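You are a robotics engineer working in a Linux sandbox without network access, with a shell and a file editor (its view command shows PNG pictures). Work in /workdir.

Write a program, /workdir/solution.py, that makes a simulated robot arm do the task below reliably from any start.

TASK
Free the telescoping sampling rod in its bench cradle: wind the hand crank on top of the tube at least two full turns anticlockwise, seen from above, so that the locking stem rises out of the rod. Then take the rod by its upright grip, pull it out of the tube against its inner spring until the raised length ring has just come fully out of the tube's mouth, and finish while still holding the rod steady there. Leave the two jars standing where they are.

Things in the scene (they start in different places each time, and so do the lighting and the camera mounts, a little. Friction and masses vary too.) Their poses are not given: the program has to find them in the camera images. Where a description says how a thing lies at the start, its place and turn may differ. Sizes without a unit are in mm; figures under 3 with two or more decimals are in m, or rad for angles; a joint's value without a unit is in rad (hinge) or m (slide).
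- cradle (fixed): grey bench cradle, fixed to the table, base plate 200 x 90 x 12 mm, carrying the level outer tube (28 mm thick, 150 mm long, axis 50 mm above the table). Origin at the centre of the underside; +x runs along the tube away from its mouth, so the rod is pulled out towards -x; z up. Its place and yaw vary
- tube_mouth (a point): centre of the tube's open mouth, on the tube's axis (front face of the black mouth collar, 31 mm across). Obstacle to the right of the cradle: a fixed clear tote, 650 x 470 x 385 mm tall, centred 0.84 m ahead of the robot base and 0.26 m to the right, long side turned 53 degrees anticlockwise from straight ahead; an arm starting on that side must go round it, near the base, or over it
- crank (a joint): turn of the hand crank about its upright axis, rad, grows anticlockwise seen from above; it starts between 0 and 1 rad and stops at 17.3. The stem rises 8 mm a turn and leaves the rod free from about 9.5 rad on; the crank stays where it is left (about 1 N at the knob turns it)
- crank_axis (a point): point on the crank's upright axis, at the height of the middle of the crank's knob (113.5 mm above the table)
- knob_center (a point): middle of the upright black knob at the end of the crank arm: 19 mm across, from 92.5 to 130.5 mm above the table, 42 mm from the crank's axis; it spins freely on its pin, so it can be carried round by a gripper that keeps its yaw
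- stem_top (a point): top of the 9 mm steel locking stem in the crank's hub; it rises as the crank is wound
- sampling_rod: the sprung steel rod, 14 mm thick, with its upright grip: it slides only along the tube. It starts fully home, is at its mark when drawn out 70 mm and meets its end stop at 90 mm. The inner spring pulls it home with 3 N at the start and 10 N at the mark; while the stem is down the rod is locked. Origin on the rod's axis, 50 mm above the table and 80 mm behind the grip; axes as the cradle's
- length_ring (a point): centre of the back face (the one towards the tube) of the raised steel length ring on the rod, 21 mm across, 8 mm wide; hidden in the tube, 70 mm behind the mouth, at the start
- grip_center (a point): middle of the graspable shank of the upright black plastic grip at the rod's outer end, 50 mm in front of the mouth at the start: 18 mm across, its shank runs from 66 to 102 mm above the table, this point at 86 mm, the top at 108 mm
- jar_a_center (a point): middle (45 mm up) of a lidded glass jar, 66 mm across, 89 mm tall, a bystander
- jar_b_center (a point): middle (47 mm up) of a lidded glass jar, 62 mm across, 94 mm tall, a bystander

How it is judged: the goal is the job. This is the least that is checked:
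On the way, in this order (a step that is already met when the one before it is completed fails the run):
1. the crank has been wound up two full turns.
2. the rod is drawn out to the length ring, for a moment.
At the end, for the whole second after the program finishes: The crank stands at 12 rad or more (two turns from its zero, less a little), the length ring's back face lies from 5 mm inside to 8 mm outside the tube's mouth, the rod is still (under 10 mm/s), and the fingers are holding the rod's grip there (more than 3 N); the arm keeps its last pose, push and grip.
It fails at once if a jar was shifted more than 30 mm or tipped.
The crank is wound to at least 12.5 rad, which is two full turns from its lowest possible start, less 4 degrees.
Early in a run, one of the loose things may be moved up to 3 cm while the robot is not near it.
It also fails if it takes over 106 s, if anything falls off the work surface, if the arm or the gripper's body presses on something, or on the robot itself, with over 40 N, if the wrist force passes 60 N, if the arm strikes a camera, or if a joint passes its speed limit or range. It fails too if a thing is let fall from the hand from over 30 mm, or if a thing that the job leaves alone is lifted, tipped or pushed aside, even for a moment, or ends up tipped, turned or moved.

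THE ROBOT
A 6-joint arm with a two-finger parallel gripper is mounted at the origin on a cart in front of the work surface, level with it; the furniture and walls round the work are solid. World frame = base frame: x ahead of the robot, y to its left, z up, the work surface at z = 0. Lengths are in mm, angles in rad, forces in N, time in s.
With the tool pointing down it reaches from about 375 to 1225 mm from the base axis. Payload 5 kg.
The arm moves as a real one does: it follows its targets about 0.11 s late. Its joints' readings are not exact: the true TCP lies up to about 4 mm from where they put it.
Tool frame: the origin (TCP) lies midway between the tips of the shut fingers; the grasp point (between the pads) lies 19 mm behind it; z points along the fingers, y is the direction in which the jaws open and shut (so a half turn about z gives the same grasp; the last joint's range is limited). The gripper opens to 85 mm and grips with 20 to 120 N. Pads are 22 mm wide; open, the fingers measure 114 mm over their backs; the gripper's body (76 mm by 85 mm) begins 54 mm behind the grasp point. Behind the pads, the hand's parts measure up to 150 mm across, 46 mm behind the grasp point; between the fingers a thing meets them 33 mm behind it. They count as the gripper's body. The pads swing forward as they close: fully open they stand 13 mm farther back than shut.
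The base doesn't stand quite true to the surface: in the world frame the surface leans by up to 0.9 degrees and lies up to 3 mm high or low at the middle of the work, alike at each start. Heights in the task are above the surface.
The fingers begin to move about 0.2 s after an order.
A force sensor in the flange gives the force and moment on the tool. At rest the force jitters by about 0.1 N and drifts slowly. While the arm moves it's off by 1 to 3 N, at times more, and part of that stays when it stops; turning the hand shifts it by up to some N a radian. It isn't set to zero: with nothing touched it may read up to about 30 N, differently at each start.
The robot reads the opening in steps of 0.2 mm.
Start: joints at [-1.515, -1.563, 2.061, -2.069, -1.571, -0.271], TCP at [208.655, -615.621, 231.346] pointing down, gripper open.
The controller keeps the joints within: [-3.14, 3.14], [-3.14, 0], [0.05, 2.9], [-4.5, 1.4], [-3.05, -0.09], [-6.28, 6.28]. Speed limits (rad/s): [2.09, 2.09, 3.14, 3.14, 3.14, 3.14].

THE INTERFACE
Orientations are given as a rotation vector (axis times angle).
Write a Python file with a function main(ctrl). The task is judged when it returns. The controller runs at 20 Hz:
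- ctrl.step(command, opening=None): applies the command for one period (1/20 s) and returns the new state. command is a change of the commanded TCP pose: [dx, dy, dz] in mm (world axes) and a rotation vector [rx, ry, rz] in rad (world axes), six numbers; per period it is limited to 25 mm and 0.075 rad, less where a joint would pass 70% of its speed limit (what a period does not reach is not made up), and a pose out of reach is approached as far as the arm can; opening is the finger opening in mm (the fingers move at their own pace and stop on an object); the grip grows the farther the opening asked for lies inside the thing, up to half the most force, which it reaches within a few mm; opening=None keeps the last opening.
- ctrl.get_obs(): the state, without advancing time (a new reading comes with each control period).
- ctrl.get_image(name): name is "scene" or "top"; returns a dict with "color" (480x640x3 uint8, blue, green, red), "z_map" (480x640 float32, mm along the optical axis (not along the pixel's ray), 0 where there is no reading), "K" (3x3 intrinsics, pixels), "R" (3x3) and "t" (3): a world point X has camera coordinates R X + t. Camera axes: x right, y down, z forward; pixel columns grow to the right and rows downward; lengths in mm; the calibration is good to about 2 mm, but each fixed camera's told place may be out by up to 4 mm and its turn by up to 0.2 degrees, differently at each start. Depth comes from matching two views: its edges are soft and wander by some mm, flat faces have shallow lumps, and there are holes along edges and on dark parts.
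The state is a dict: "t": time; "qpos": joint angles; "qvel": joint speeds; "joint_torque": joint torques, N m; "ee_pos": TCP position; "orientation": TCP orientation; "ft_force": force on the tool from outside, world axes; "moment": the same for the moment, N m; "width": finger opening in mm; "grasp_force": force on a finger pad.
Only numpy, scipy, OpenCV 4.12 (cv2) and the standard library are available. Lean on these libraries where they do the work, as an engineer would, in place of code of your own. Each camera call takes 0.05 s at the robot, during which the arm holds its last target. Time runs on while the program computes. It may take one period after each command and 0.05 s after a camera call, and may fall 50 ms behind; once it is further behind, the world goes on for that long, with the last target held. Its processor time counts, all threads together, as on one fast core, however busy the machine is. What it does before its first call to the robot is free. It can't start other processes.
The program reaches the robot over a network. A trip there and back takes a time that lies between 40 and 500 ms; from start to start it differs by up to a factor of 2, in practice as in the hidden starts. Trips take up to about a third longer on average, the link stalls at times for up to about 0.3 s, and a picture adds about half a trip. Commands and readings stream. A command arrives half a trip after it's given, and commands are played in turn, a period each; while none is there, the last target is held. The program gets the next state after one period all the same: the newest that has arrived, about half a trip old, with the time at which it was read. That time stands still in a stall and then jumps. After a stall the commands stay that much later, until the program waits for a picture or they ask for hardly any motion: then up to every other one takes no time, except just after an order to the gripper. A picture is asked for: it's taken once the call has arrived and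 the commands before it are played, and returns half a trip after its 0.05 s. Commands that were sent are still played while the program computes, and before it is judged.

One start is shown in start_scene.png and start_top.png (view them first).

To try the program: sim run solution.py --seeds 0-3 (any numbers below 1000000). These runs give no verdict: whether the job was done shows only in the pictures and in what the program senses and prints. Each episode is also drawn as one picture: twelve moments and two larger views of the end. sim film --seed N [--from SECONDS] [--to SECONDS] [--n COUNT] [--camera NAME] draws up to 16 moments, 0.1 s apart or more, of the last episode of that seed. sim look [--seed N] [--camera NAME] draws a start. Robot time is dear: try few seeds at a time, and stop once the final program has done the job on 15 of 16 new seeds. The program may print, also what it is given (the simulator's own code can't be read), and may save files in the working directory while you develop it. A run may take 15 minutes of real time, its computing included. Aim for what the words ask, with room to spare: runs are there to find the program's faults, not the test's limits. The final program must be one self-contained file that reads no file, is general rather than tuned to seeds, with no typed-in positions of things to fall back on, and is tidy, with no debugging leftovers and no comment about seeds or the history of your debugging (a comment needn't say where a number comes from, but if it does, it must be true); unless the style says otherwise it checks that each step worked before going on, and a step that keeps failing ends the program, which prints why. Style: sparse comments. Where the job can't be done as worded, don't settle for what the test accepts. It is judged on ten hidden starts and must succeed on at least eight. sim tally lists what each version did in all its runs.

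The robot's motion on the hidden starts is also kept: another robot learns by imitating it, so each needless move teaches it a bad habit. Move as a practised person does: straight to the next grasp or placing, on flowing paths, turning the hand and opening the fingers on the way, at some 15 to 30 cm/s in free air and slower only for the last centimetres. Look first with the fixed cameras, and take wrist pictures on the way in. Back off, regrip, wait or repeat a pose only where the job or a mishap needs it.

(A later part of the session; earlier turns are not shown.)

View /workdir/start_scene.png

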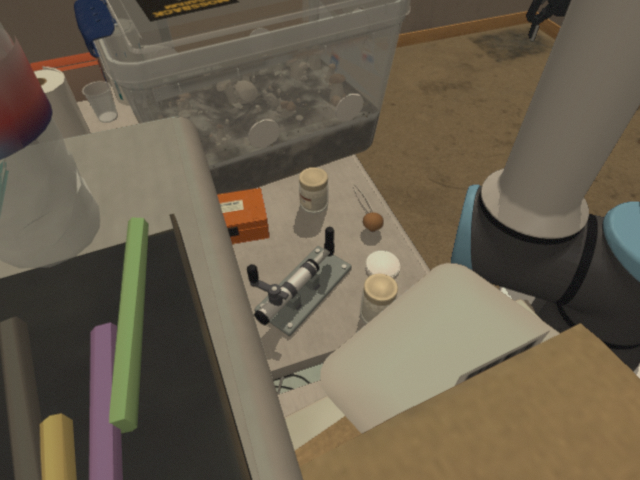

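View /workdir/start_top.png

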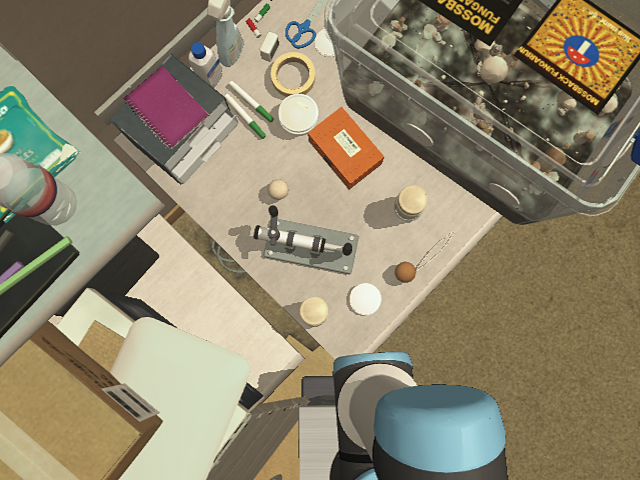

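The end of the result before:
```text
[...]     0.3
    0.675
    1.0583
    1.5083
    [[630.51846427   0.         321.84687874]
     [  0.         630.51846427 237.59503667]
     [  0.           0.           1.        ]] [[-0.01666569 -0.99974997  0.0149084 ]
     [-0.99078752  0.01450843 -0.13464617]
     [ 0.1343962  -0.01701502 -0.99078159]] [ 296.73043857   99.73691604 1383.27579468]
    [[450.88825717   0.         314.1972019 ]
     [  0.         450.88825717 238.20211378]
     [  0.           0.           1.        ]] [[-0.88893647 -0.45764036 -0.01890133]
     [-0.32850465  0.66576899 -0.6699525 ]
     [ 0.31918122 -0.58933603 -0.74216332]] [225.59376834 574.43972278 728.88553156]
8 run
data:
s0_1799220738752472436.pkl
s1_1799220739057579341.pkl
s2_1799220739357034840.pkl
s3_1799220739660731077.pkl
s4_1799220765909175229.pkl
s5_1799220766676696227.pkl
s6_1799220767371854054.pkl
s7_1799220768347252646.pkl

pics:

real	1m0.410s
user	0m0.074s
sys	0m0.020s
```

```bash
cd /workdir; cat > view.py <<'E'
import pickle,glob,cv2,numpy as np
fs=sorted(glob.glob('data/s*.pkl'),key=lambda f:f.split('_')[1])
D=[pickle.load(open(f,'rb')) for f in fs]
def cloud(im):
    z=im['z_map'];v,u=np.mgrid[:480,:640];K=im['K']
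    P=np.dstack([(u-K[0,2])/K[0,0]*z,(v-K[1,2])/K[1,1]*z,z])
    return (P-im['t'])@im['R']
if __name__=='__main__':
  for n,(y0,y1,x0,x1) in [('top0',(140,380,180,500)),('scene0',(150,390,160,480))]:
    t=[cv2.resize(d[n]['color'][y0:y1,x0:x1],None,fx=1.5,fy=1.5,interpolation=cv2.INTER_CUBIC) for d in D]
    cv2.imwrite(f'pics/{n}.png',np.vstack([np.hstack(t[:4]),np.hstack(t[4:8])]))
    t=[]
    for d in D:
        h=cloud(d[n])[...,2];c=cv2.applyColorMap(np.clip((h+20)*255/170,0,255).astype('uint8'),cv2.COLORMAP_TURBO);c[d[n]['z_map']==0]=0
        t.append(cv2.resize(c[y0:y1,x0:x1],None,fx=1.5,fy=1.5,interpolation=cv2.INTER_NEAREST))
    cv2.imwrite(f'pics/{n}_h.png',np.vstack([np.hstack(t[:4]),np.hstack(t[4:8])]))
E
python3 view.py
```

View /workdir/pics/top0.png

View /workdir/pics/top0_h.png

View /workdir/pics/scene0.png

View /workdir/pics/scene0_h.png

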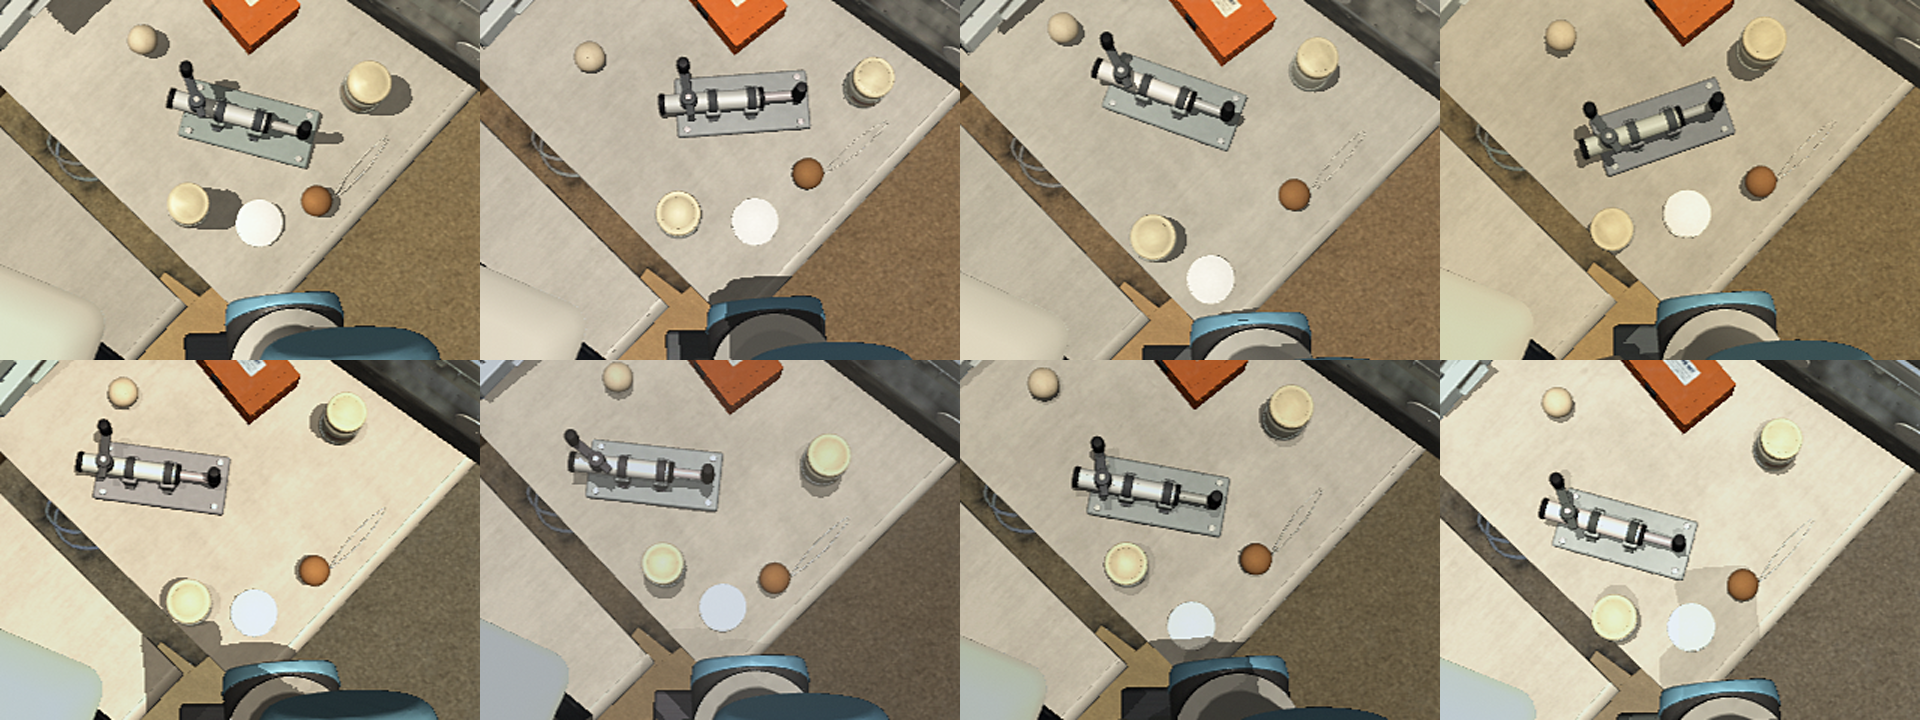

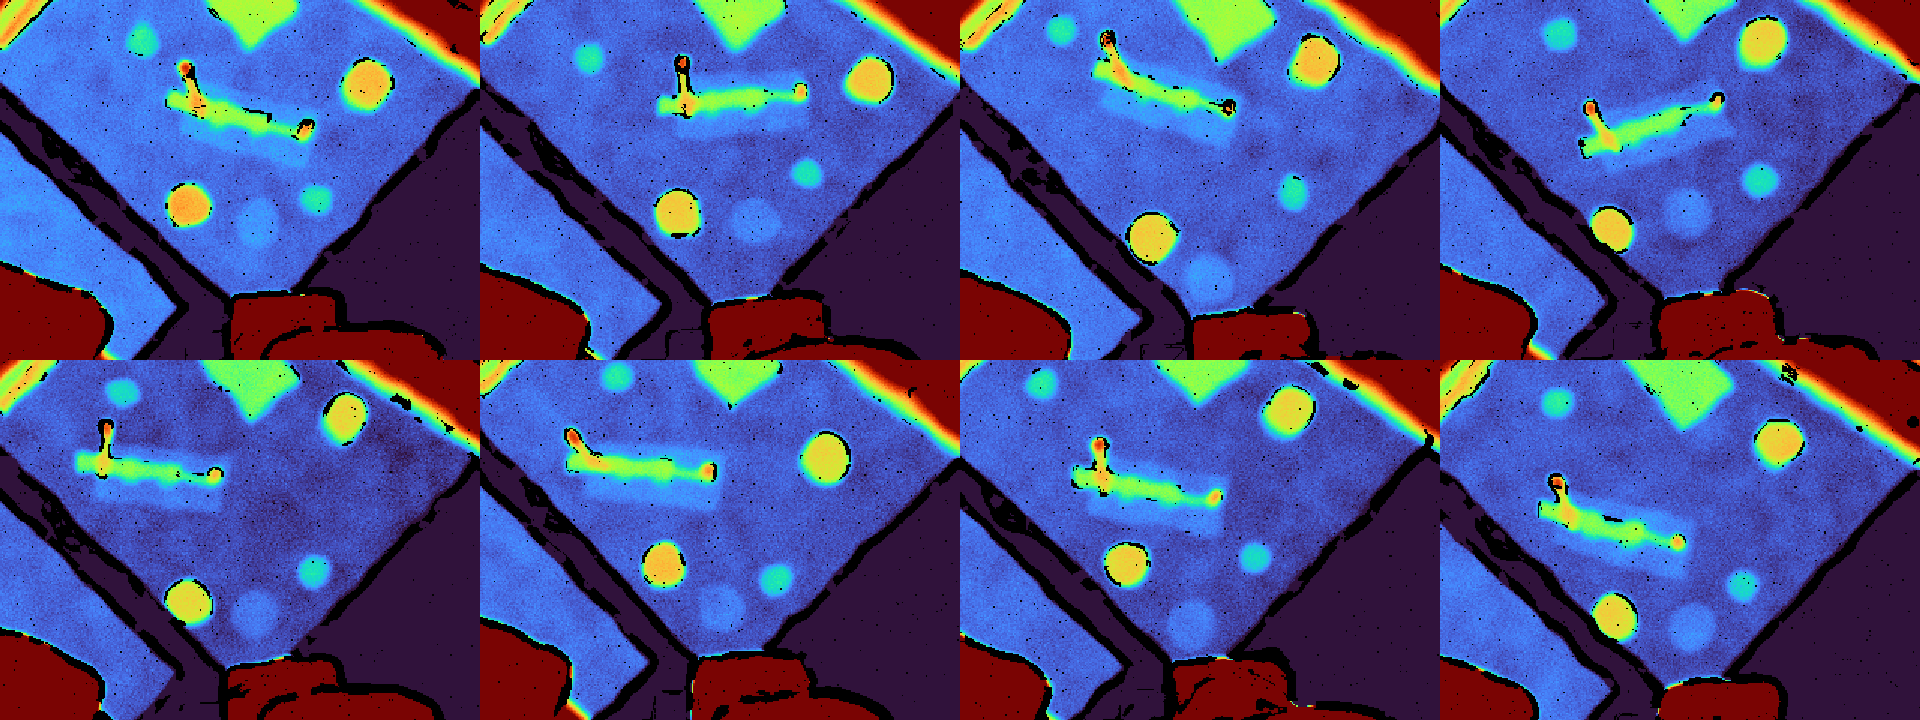

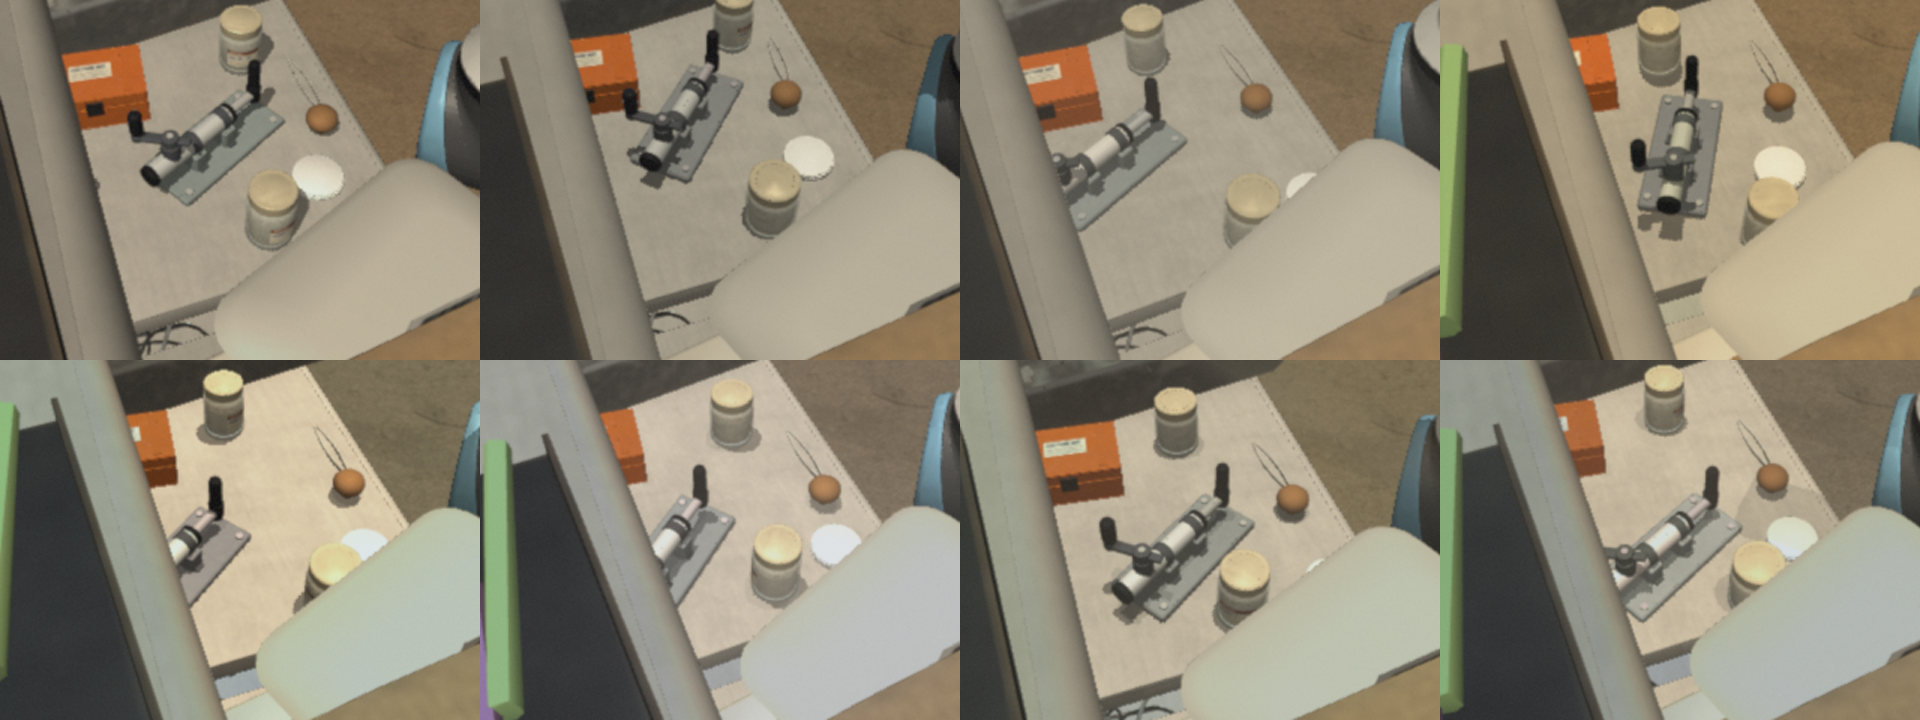

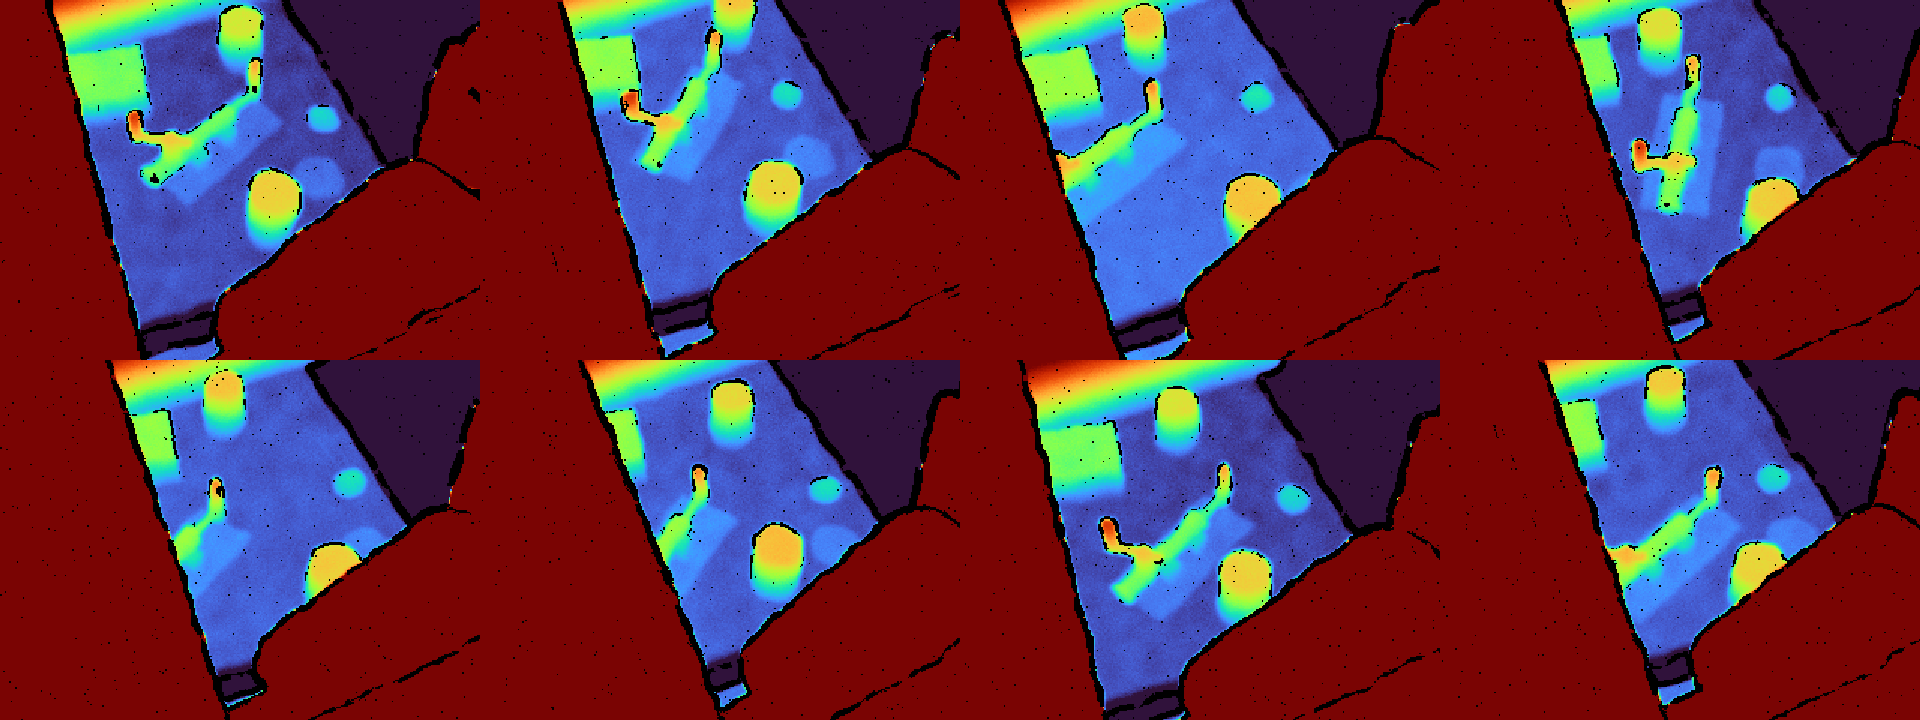

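```bash
cd /workdir; cat > v2.py <<'E'
from view import *
# orthographic height map
S=2.0
H=np.full((900,1000),-300.)
for d in D:
  for n in ['top0','scene0']:
    P=cloud(d[n])[d[n]['z_map']>0]
    r=((1400-P[:,0])/S).astype(int);c=((1000-P[:,1])/S).astype(int)
    ok=(r>=0)&(r<900)&(c>=0)&(c<1000)
    np.maximum.at(H,(r[ok],c[ok]),P[ok,2])
im=cv2.applyColorMap(np.clip((H+50)*255/800,0,255).astype('uint8'),cv2.COLORMAP_TURBO);im[H==-300]=0
for x in range(-200,1400,200):
    cv2.line(im,(0,int((1400-x)/S)),(1000,int((1400-x)/S)),(255,255,255),1);cv2.putText(im,str(x),(0,int((1400-x)/S)),0,.5,(255,255,255))
for y in range(-800,1000,200):
    cv2.line(im,(int((1000-y)/S),0),(int((1000-y)/S),900),(255,255,255),1);cv2.putText(im,str(y),(int((1000-y)/S),15),0,.5,(255,255,255))
cv2.imwrite('pics/h.png',im)
for x in range(200,900,50): print(x,[int(H[int((1400-x)/S)-12:int((1400-x)/S)+12,int((1000-y)/S)-12:int((1000-y)/S)+12].max()) for y in range(600,-450,-50)])
C=[(343,220),(352,210),(320,210),(325,228),(282,212),(292,215),(283,226),(298,252)]
t=[cv2.resize(d['top0']['color'][c[1]-42:c[1]+42,c[0]-66:c[0]+66],None,fx=7,fy=7,interpolation=cv2.INTER_CUBIC) for d,c in zip(D,C)]
cv2.imwrite('pics/z.png',np.vstack([np.hstack(t[:2]),np.hstack(t[2:4])]))
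cv2.imwrite('pics/z2.png',np.vstack([np.hstack(t[4:6]),np.hstack(t[6:8])]))
E
python3 v2.py
```

View /workdir/pics/h.png

View /workdir/pics/z.png

```text
200 [-300, 493, 493, 492, 491, 483, 387, 358, 330, 271, 293, 854, 858, 846, 680, 459, 429, 375, 397, 356, 352]
250 [-300, 534, 494, 489, 455, 365, 357, 356, 344, 279, 235, 849, 852, 840, 574, 478, 463, 451, 427, 407, 397]
300 [537, 554, 554, 426, 358, 356, 353, 349, 275, 217, 171, 106, 60, 5, -43, 118, 111, 41, -39, -36, -52]
350 [553, 555, 553, 552, 417, 333, 268, 201, 174, 125, 93, 42, 37, 43, 6, -41, -149, -175, -255, -300, -300]
400 [553, 553, 554, 554, 538, 430, 124, 104, 83, 105, 100, 50, 37, 47, 34, 4, -53, -140, -195, -261, -300]
450 [548, 590, 684, 714, 539, 538, 437, 122, 63, 90, 69, 102, 70, 46, 34, 7, 7, -40, -113, -209, -243]
500 [-300, 565, 685, 730, 653, 540, 523, 373, 129, 126, 103, 106, 103, 110, 82, 8, 9, 4, 373, 375, 367]
550 [-300, 586, 640, 577, 638, 620, 509, 479, 386, 138, 106, 106, 101, 104, 100, 100, 355, 378, 374, 371, 379]
600 [-300, 571, 563, 550, 530, 616, 485, 466, 435, 355, 137, 70, 31, 97, 96, 373, 380, 381, 381, 365, 385]
650 [-300, 560, 552, 535, 180, 566, 594, 429, 417, 394, 348, 95, 75, 94, 376, 383, 382, 378, 363, 378, 367]
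700 [536, 557, 535, 194, 195, 470, 548, 564, 389, 378, 354, 261, 364, 381, 381, 383, 374, 362, 382, 386, 384]
750 [534, 545, 191, 194, 196, 192, 518, 557, 364, 359, 344, 375, 383, 384, 382, 372, 351, 388, 386, 386, 385]
800 [513, 505, 195, 195, 194, 189, 180, 473, 488, 322, 377, 383, 385, 382, 370, 386, 388, 385, 386, 385, 385]
850 [-300, 480, 438, 191, 192, 179, 117, 358, 513, 414, 379, 384, 381, 366, 388, 386, 389, 385, 385, 386, 384]
```

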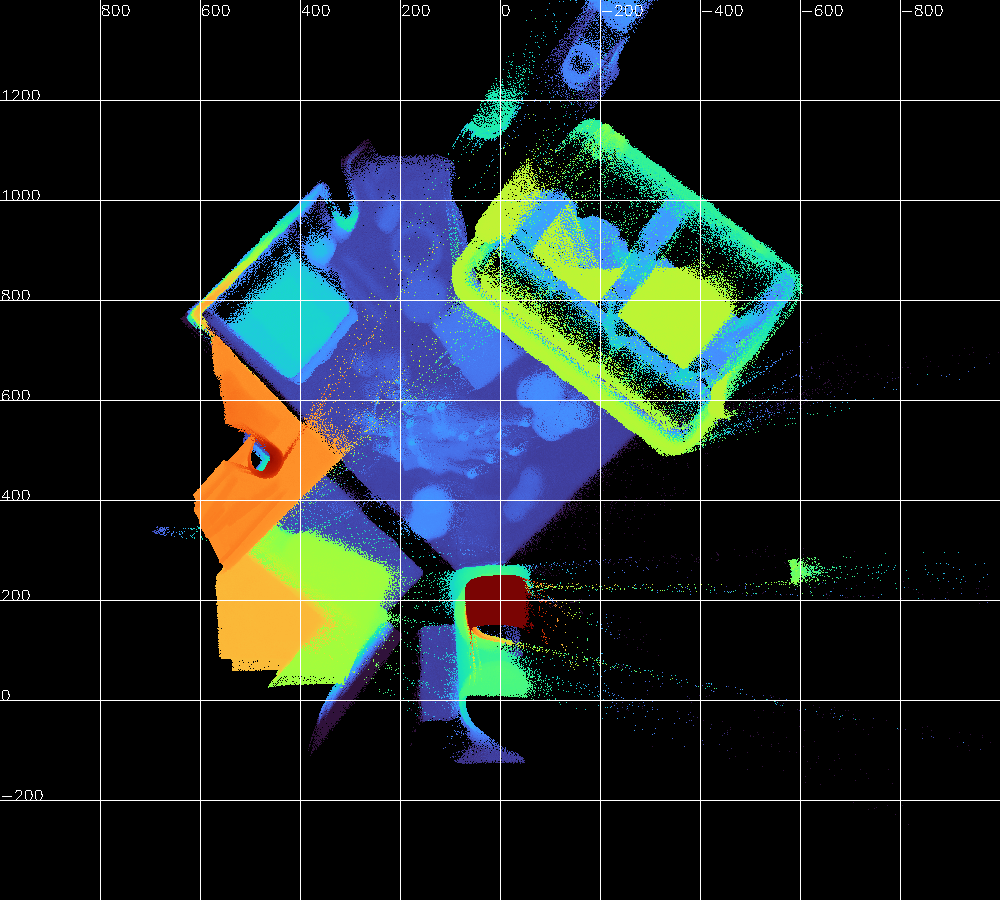

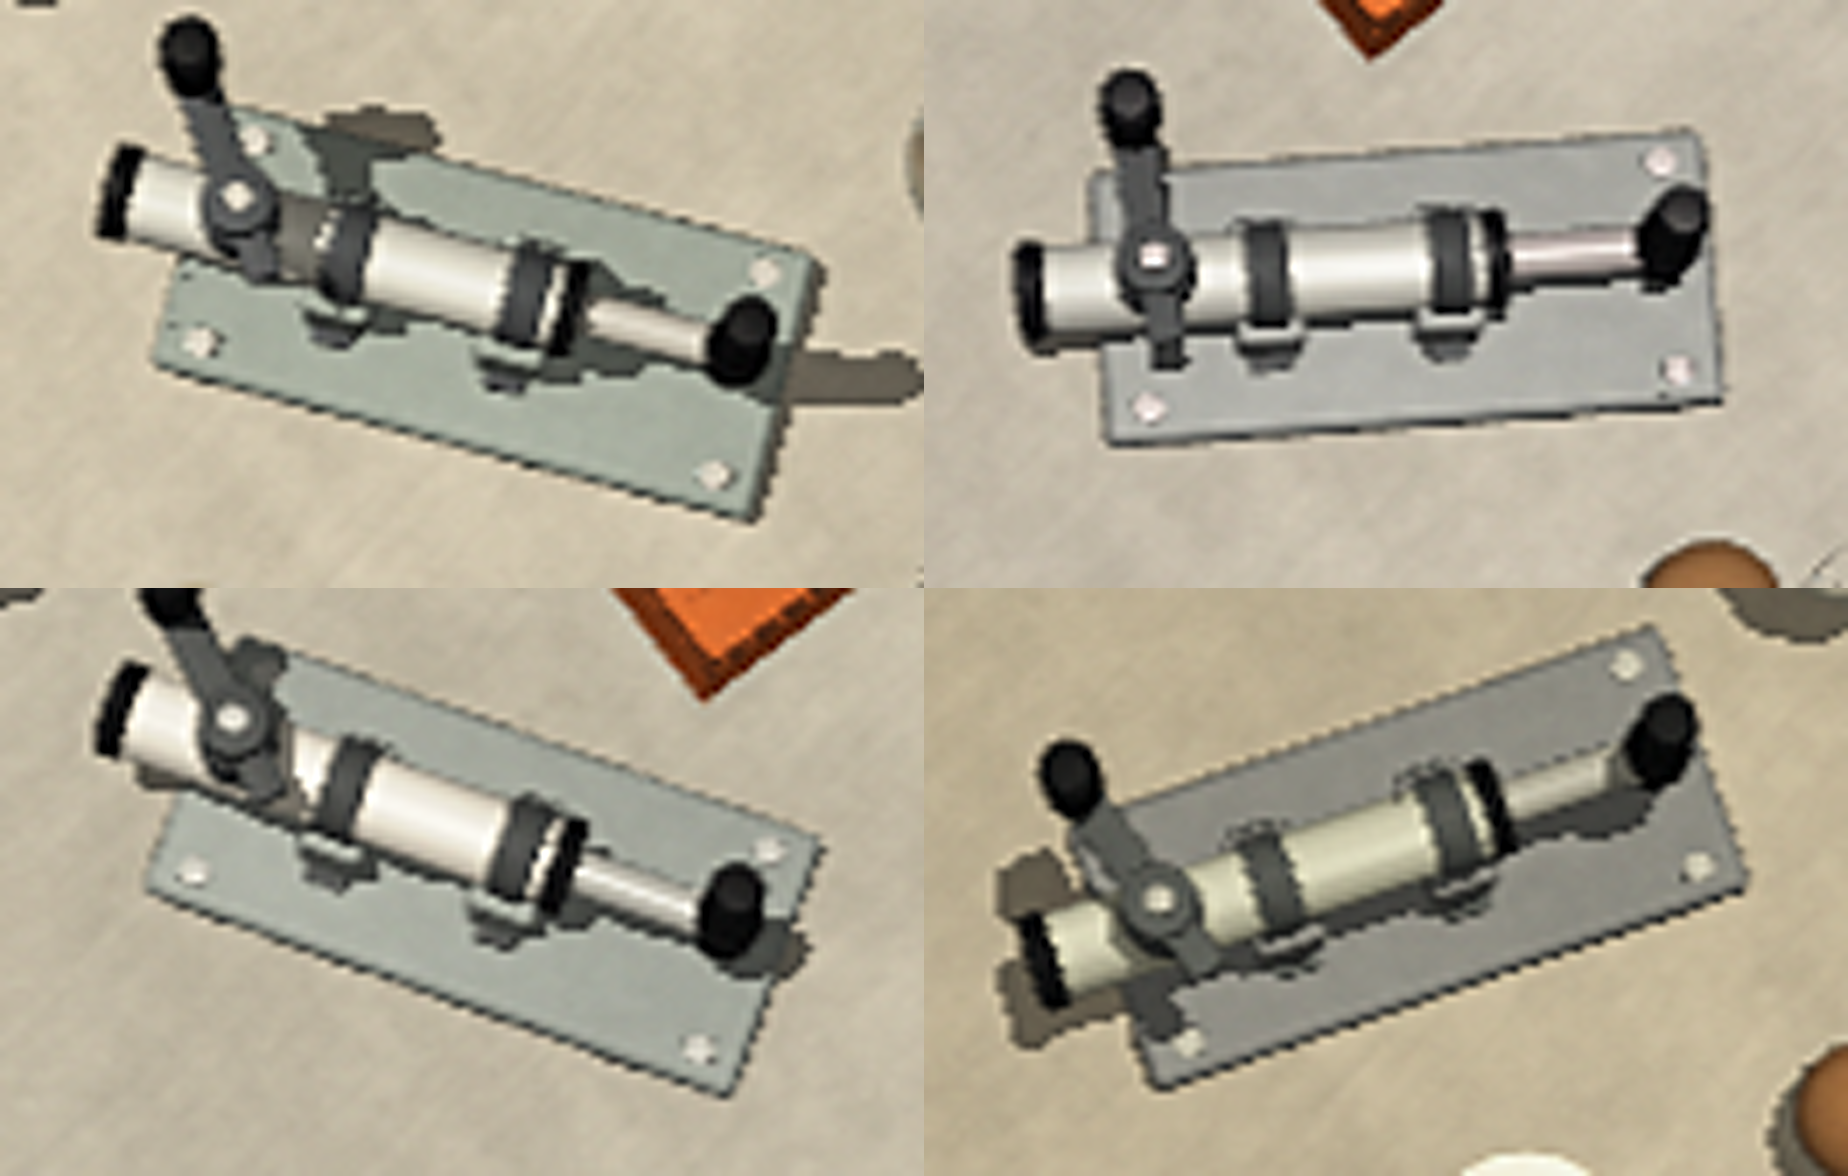

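```bash
cd /workdir; cat > v3.py <<'E'
from view import *
from scipy import ndimage as ni
np.set_printoptions(precision=1,suppress=True,linewidth=170)
def plane(P,ok):
    Q=P[ok&(abs(P[...,2])<20)&(P[...,0]>300)&(P[...,0]<750)&(P[...,1]<280)&(P[...,1]>-250)][::5]
    A=np.c_[Q[:,:2]-[520,80],np.ones(len(Q))];k=np.ones(len(Q),bool)
    for tol in (8,5,4,3,3):
        c=np.linalg.lstsq(A[k],Q[k,2],rcond=None)[0];k=abs(A@c-Q[:,2])<tol
    return c
def back(im,uv,h,c):
    o=-im['R'].T@im['t'];r=im['R'].T@np.linalg.solve(im['K'],[*uv,1])
    n=np.array([-c[0],-c[1],1]);d=c[2]+h-c[:2]@[520,80]
    return o+r*(d-n@o)/(n@r)
for i,d in enumerate(D):
    im=d['top0'];P=cloud(im);ok=im['z_map']>0;c=plane(P,ok)
    s=d['scene0'];cs=plane(cloud(s),s['z_map']>0)
    print(i,'plane',c*[1000,1000,1],cs*[1000,1000,1])
    g=im['color'].max(2)
    h=P[...,2]-((P[...,:2]-[520,80])@c[:2]+c[2])
    tb=np.median(g[ok&(abs(h)<3)&(P[...,0]>400)&(P[...,1]<280)])
    n,l,st,ce=cv2.connectedComponentsWithStats((g<tb*.24).astype('uint8'))
    for k in range(1,n):
        p=back(im,ce[k],50,c)
        if 8<st[k,4]<300 and 420<p[0]<660 and -60<p[1]<340: print('   dark',tb,st[k,4],np.median(g[l==k]),p,back(im,ce[k],111.5,c))
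    n,l,st,ce=cv2.connectedComponentsWithStats((ok&(h>75)&(h<105)).astype('uint8'))
    for k in range(1,n):
        if 450<st[k,4]<1000:
            p=P[l==k].mean(0)
            if p[0]<700: print('   jar',st[k,4],p,np.median(h[l==k]))
E
python3 v3.py
```

```text
0 plane [ 5.2 13.9  3.1] [ 7. 14. -7.]
   dark 206.0 76 18.0 [599.1 136.   54.3] [584.7 133.6 115.7]
   dark 206.0 44 14.5 [557.3 160.2  54.4] [544.7 156.7 115.8]
   dark 206.0 43 17.0 [516.7  20.   52.3] [506.   22.9 113.7]
   dark 206.0 12 31.0 [524.2  93.3  53.3] [513.1  92.8 114.8]
   dark 206.0 97 14.0 [503.5 -32.9  51.5] [493.4 -27.6 113. ]
   dark 206.0 11 46.0 [512.8  91.4  53.2] [502.2  91.  114.7]
   dark 206.0 10 35.5 [506.9  37.2  52.5] [496.7  39.2 113.9]
   jar 789 [ 683.4 -133.6   91. ] 90.04101462552876
   jar 603 [ 563.  -123.1   89.2] 89.6523125195693
   jar 507 [395.9 137.4  94. ] 91.53320240501085
1 plane [ 6.7  7.  -1.7] [ 8.4  7.9 -2.2]
   dark 197.0 55 17.0 [601.1 114.7  49.1] [587.3 113.2 110.5]
   dark 197.0 145 18.0 [554.7 -35.7  47.7] [543.  -30.4 109.2]
   dark 197.0 43 17.0 [544.8 146.6  48.9] [533.6 143.7 110.3]
   dark 197.0 11 34.0 [547.2  98.8  48.6] [535.8  98.1 110. ]
   dark 197.0 14 35.0 [539.5  15.6  48. ] [528.5  18.6 109.4]
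   dark 197.0 12 28.0 [535.   73.   48.3] [524.2  73.5 109.8]
   dark 197.0 16 37.5 [534.6  42.7  48.1] [523.8  44.5 109.5]
   dark 197.0 20 38.0 [526.7  99.4  48.5] [516.2  98.6 109.9]
   jar 776 [ 678.4 -144.4   88. ] 90.19035502019662
   jar 566 [ 569.4 -152.    86.3] 90.48956786841583
   jar 573 [385.3 124.7  85.2] 88.37597506437709
2 plane [ 8.4 11.  -0. ] [ 2.6 15.4  2.3]
   dark 194.0 88 17.5 [654.6 209.6  52.5] [638.  204.6 113.9]
   dark 194.0 44 13.0 [615.9 224.9  52.4] [601.1 219.3 113.7]
   dark 194.0 20 28.5 [601.  187.8  51.9] [586.9 183.8 113.2]
   dark 194.0 45 16.0 [566.8  86.6  50.5] [554.2  87.3 111.9]
   dark 194.0 99 14.0 [552.1  34.8  49.8] [540.2  37.8 111.2]
   jar 893 [ 676.2 -143.9   89. ] 90.13607045257226
   jar 615 [618.8 -88.7  88.1] 90.3280734496257
   jar 648 [369.6 142.3  85. ] 85.98921425442137
3 plane [ 5.  13.1 -4.2] [10.3 14.9 -4.8]
   dark 194.0 98 12.0 [532.6   0.8  44.8] [521.7   4.9 106.3]
   dark 194.0 73 18.0 [524.  182.6  47.1] [513.5 178.4 108.5]
   dark 194.0 40 11.0 [512.6  52.8  45.4] [502.6  54.4 106.8]
   dark 194.0 14 38.0 [485.2  64.4  45.4] [476.5  65.6 106.9]
   dark 194.0 50 13.5 [468.1 192.2  47. ] [460.1 187.5 108.4]
   dark 194.0 15 33.0 [473.4 159.8  46.6] [465.2 156.6 108. ]
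   dark 194.0 9 32.0 [477.1 117.2  46. ] [468.8 115.9 107.5]
   dark 194.0 13 34.0 [468.3 115.8  46. ] [460.4 114.6 107.4]
   jar 808 [ 670.1 -141.    83.6] 89.61434164867555
   jar 593 [613.6 -65.   82. ] 88.48142976943872
   jar 492 [351.8 151.7  85.5] 90.6178079053912
4 plane [ 1.7 11.4 -6.5] [ 4.5  7.6 -1.8]
   dark 228.0 69 18.0 [614.6 256.1  45.7] [599.2 248.6 107.1]
   dark 228.0 46 15.5 [564.1 293.7  46.1] [550.9 284.5 107.4]
   dark 228.0 24 35.0 [557.5 248.5  45.5] [544.7 241.3 106.9]
   dark 228.0 9 45.0 [567.3 217.3  45.2] [554.  211.5 106.6]
   dark 228.0 10 49.5 [558.2 160.6  44.5] [545.3 157.4 106. ]
   dark 228.0 60 19.5 [535.8 153.1  44.4] [523.9 150.2 105.8]
   dark 228.0 88 12.0 [536.   96.   43.7] [524.1  95.6 105.2]
   dark 228.0 15 40.0 [541.  222.2  45.2] [528.8 216.2 106.6]
   dark 228.0 21 34.0 [530.1 216.3  45.1] [518.5 210.6 106.5]
   dark 228.0 14 34.0 [531.6 165.8  44.5] [519.9 162.3 106. ]
   dark 228.0 24 43.5 [492.7 333.6  46.4] [482.7 322.6 107.7]
   dark 228.0 22 45.0 [483.4 318.5  46.2] [473.8 308.1 107.6]
   jar 497 [616.7 -97.4  80.8] 90.2067095868419
   jar 525 [353.  134.4  80.6] 87.59815912285879
5 plane [ 7.6 10.2 -2.4] [ 5.   9.7 -2.4]
   dark 192.0 46 40.0 [575.1 270.7  49.9] [561.8 261.6 111.3]
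   dark 192.0 33 39.0 [542.9 272.2  49.7] [531. 263. 111.]
   dark 192.0 26 42.0 [529.2 125.3  48.1] [517.9 122.8 109.5]
   dark 192.0 34 42.5 [524.1  70.6  47.5] [513.1  70.6 108.9]
   jar 758 [ 679.8 -140.7   86.8] 90.09530484462476
   jar 590 [550.7 -98.3  80.7] 84.965617330262
   jar 518 [390.9 130.8  88.5] 92.53398324198551
6 plane [ 9.9 12.2 -4.3] [ 3.2 10.6 -6.8]
   dark 188.0 67 11.0 [569.3 183.5  47.5] [556.8 179.6 108.8]
   dark 188.0 47 12.0 [523.3 215.4  47.4] [512.9 210.  108.7]
   dark 188.0 15 25.0 [514.7 168.1  46.8] [504.7 165.  108.1]
   dark 188.0 9 40.0 [522.6 138.5  46.5] [512.3 136.7 107.8]
   dark 188.0 10 27.5 [510.9 182.9  46.9] [501.1 179.1 108.3]
   dark 188.0 61 21.0 [491.8  67.   45.3] [482.8  68.5 106.7]
   dark 188.0 13 40.0 [502.3 338.4  48.7] [492.8 327.4 110. ]
   dark 188.0 18 33.0 [496.5 143.5  46.3] [487.3 141.5 107.7]
   dark 188.0 99 11.0 [485.9  19.9  44.7] [477.2  23.5 106.1]
   dark 188.0 10 36.0 [497.7 161.4  46.5] [488.4 158.6 107.9]
   dark 188.0 40 39.0 [487.9 128.2  46. ] [479.1 126.9 107.4]
   dark 188.0 18 28.0 [485.8  87.9  45.5] [477.1  88.4 106.9]
   dark 188.0 11 29.0 [476.5  90.5  45.4] [468.3  90.9 106.9]
   jar 556 [610.  -90.2  81. ] 86.78730061879587
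   jar 515 [395.1 143.6  83.8] 89.50140345107366
7 plane [-1.2 11.1 -3.8] [ 3.6 10.6 -2.8]
   dark 227.0 83 23.0 [548.2 226.8  47.7] [536.6 220.5 109.2]
   dark 227.0 48 16.0 [509.8 247.2  48. ] [500.  239.9 109.4]
   dark 227.0 13 28.0 [499.3 200.8  47.5] [490.  195.6 109. ]
   dark 227.0 14 45.0 [494.8 333.3  49. ] [485.7 322.1 110.4]
   dark 227.0 43 15.0 [466.2 107.7  46.5] [458.4 106.8 108. ]
   dark 227.0 10 35.0 [474.3 178.9  47.3] [466.1 174.7 108.8]
   dark 227.0 11 44.0 [465.4 177.3  47.3] [457.6 173.2 108.8]
   dark 227.0 80 16.5 [452.8  55.6  46. ] [445.6  57.1 107.5]
   dark 227.0 10 39.0 [457.7 123.7  46.7] [450.3 122.1 108.2]
   jar 545 [587.6 -90.5  85. ] 91.85291972613268
   jar 500 [351.2 147.9  82.9] 86.31565805609375
```

View /workdir/pics/z2.png

```bash
cd /workdir; cat > v4.py <<'E'
from view import *
C=[(300,235),(290,228),(245,248),(275,240)]
I=[0,1,6,3]
C=[(300,238),(295,228),(282,245),(272,238)]
t=[cv2.resize(D[i]['scene0']['color'][c[1]-65:c[1]+55,c[0]-70:c[0]+70],None,fx=6,fy=6,interpolation=cv2.INTER_CUBIC) for i,c in zip(I,C)]
cv2.imwrite('pics/z.png',np.vstack([np.hstack(t[:2]),np.hstack(t[2:4])]))
E
python3 v4.py
```

View /workdir/pics/z.png

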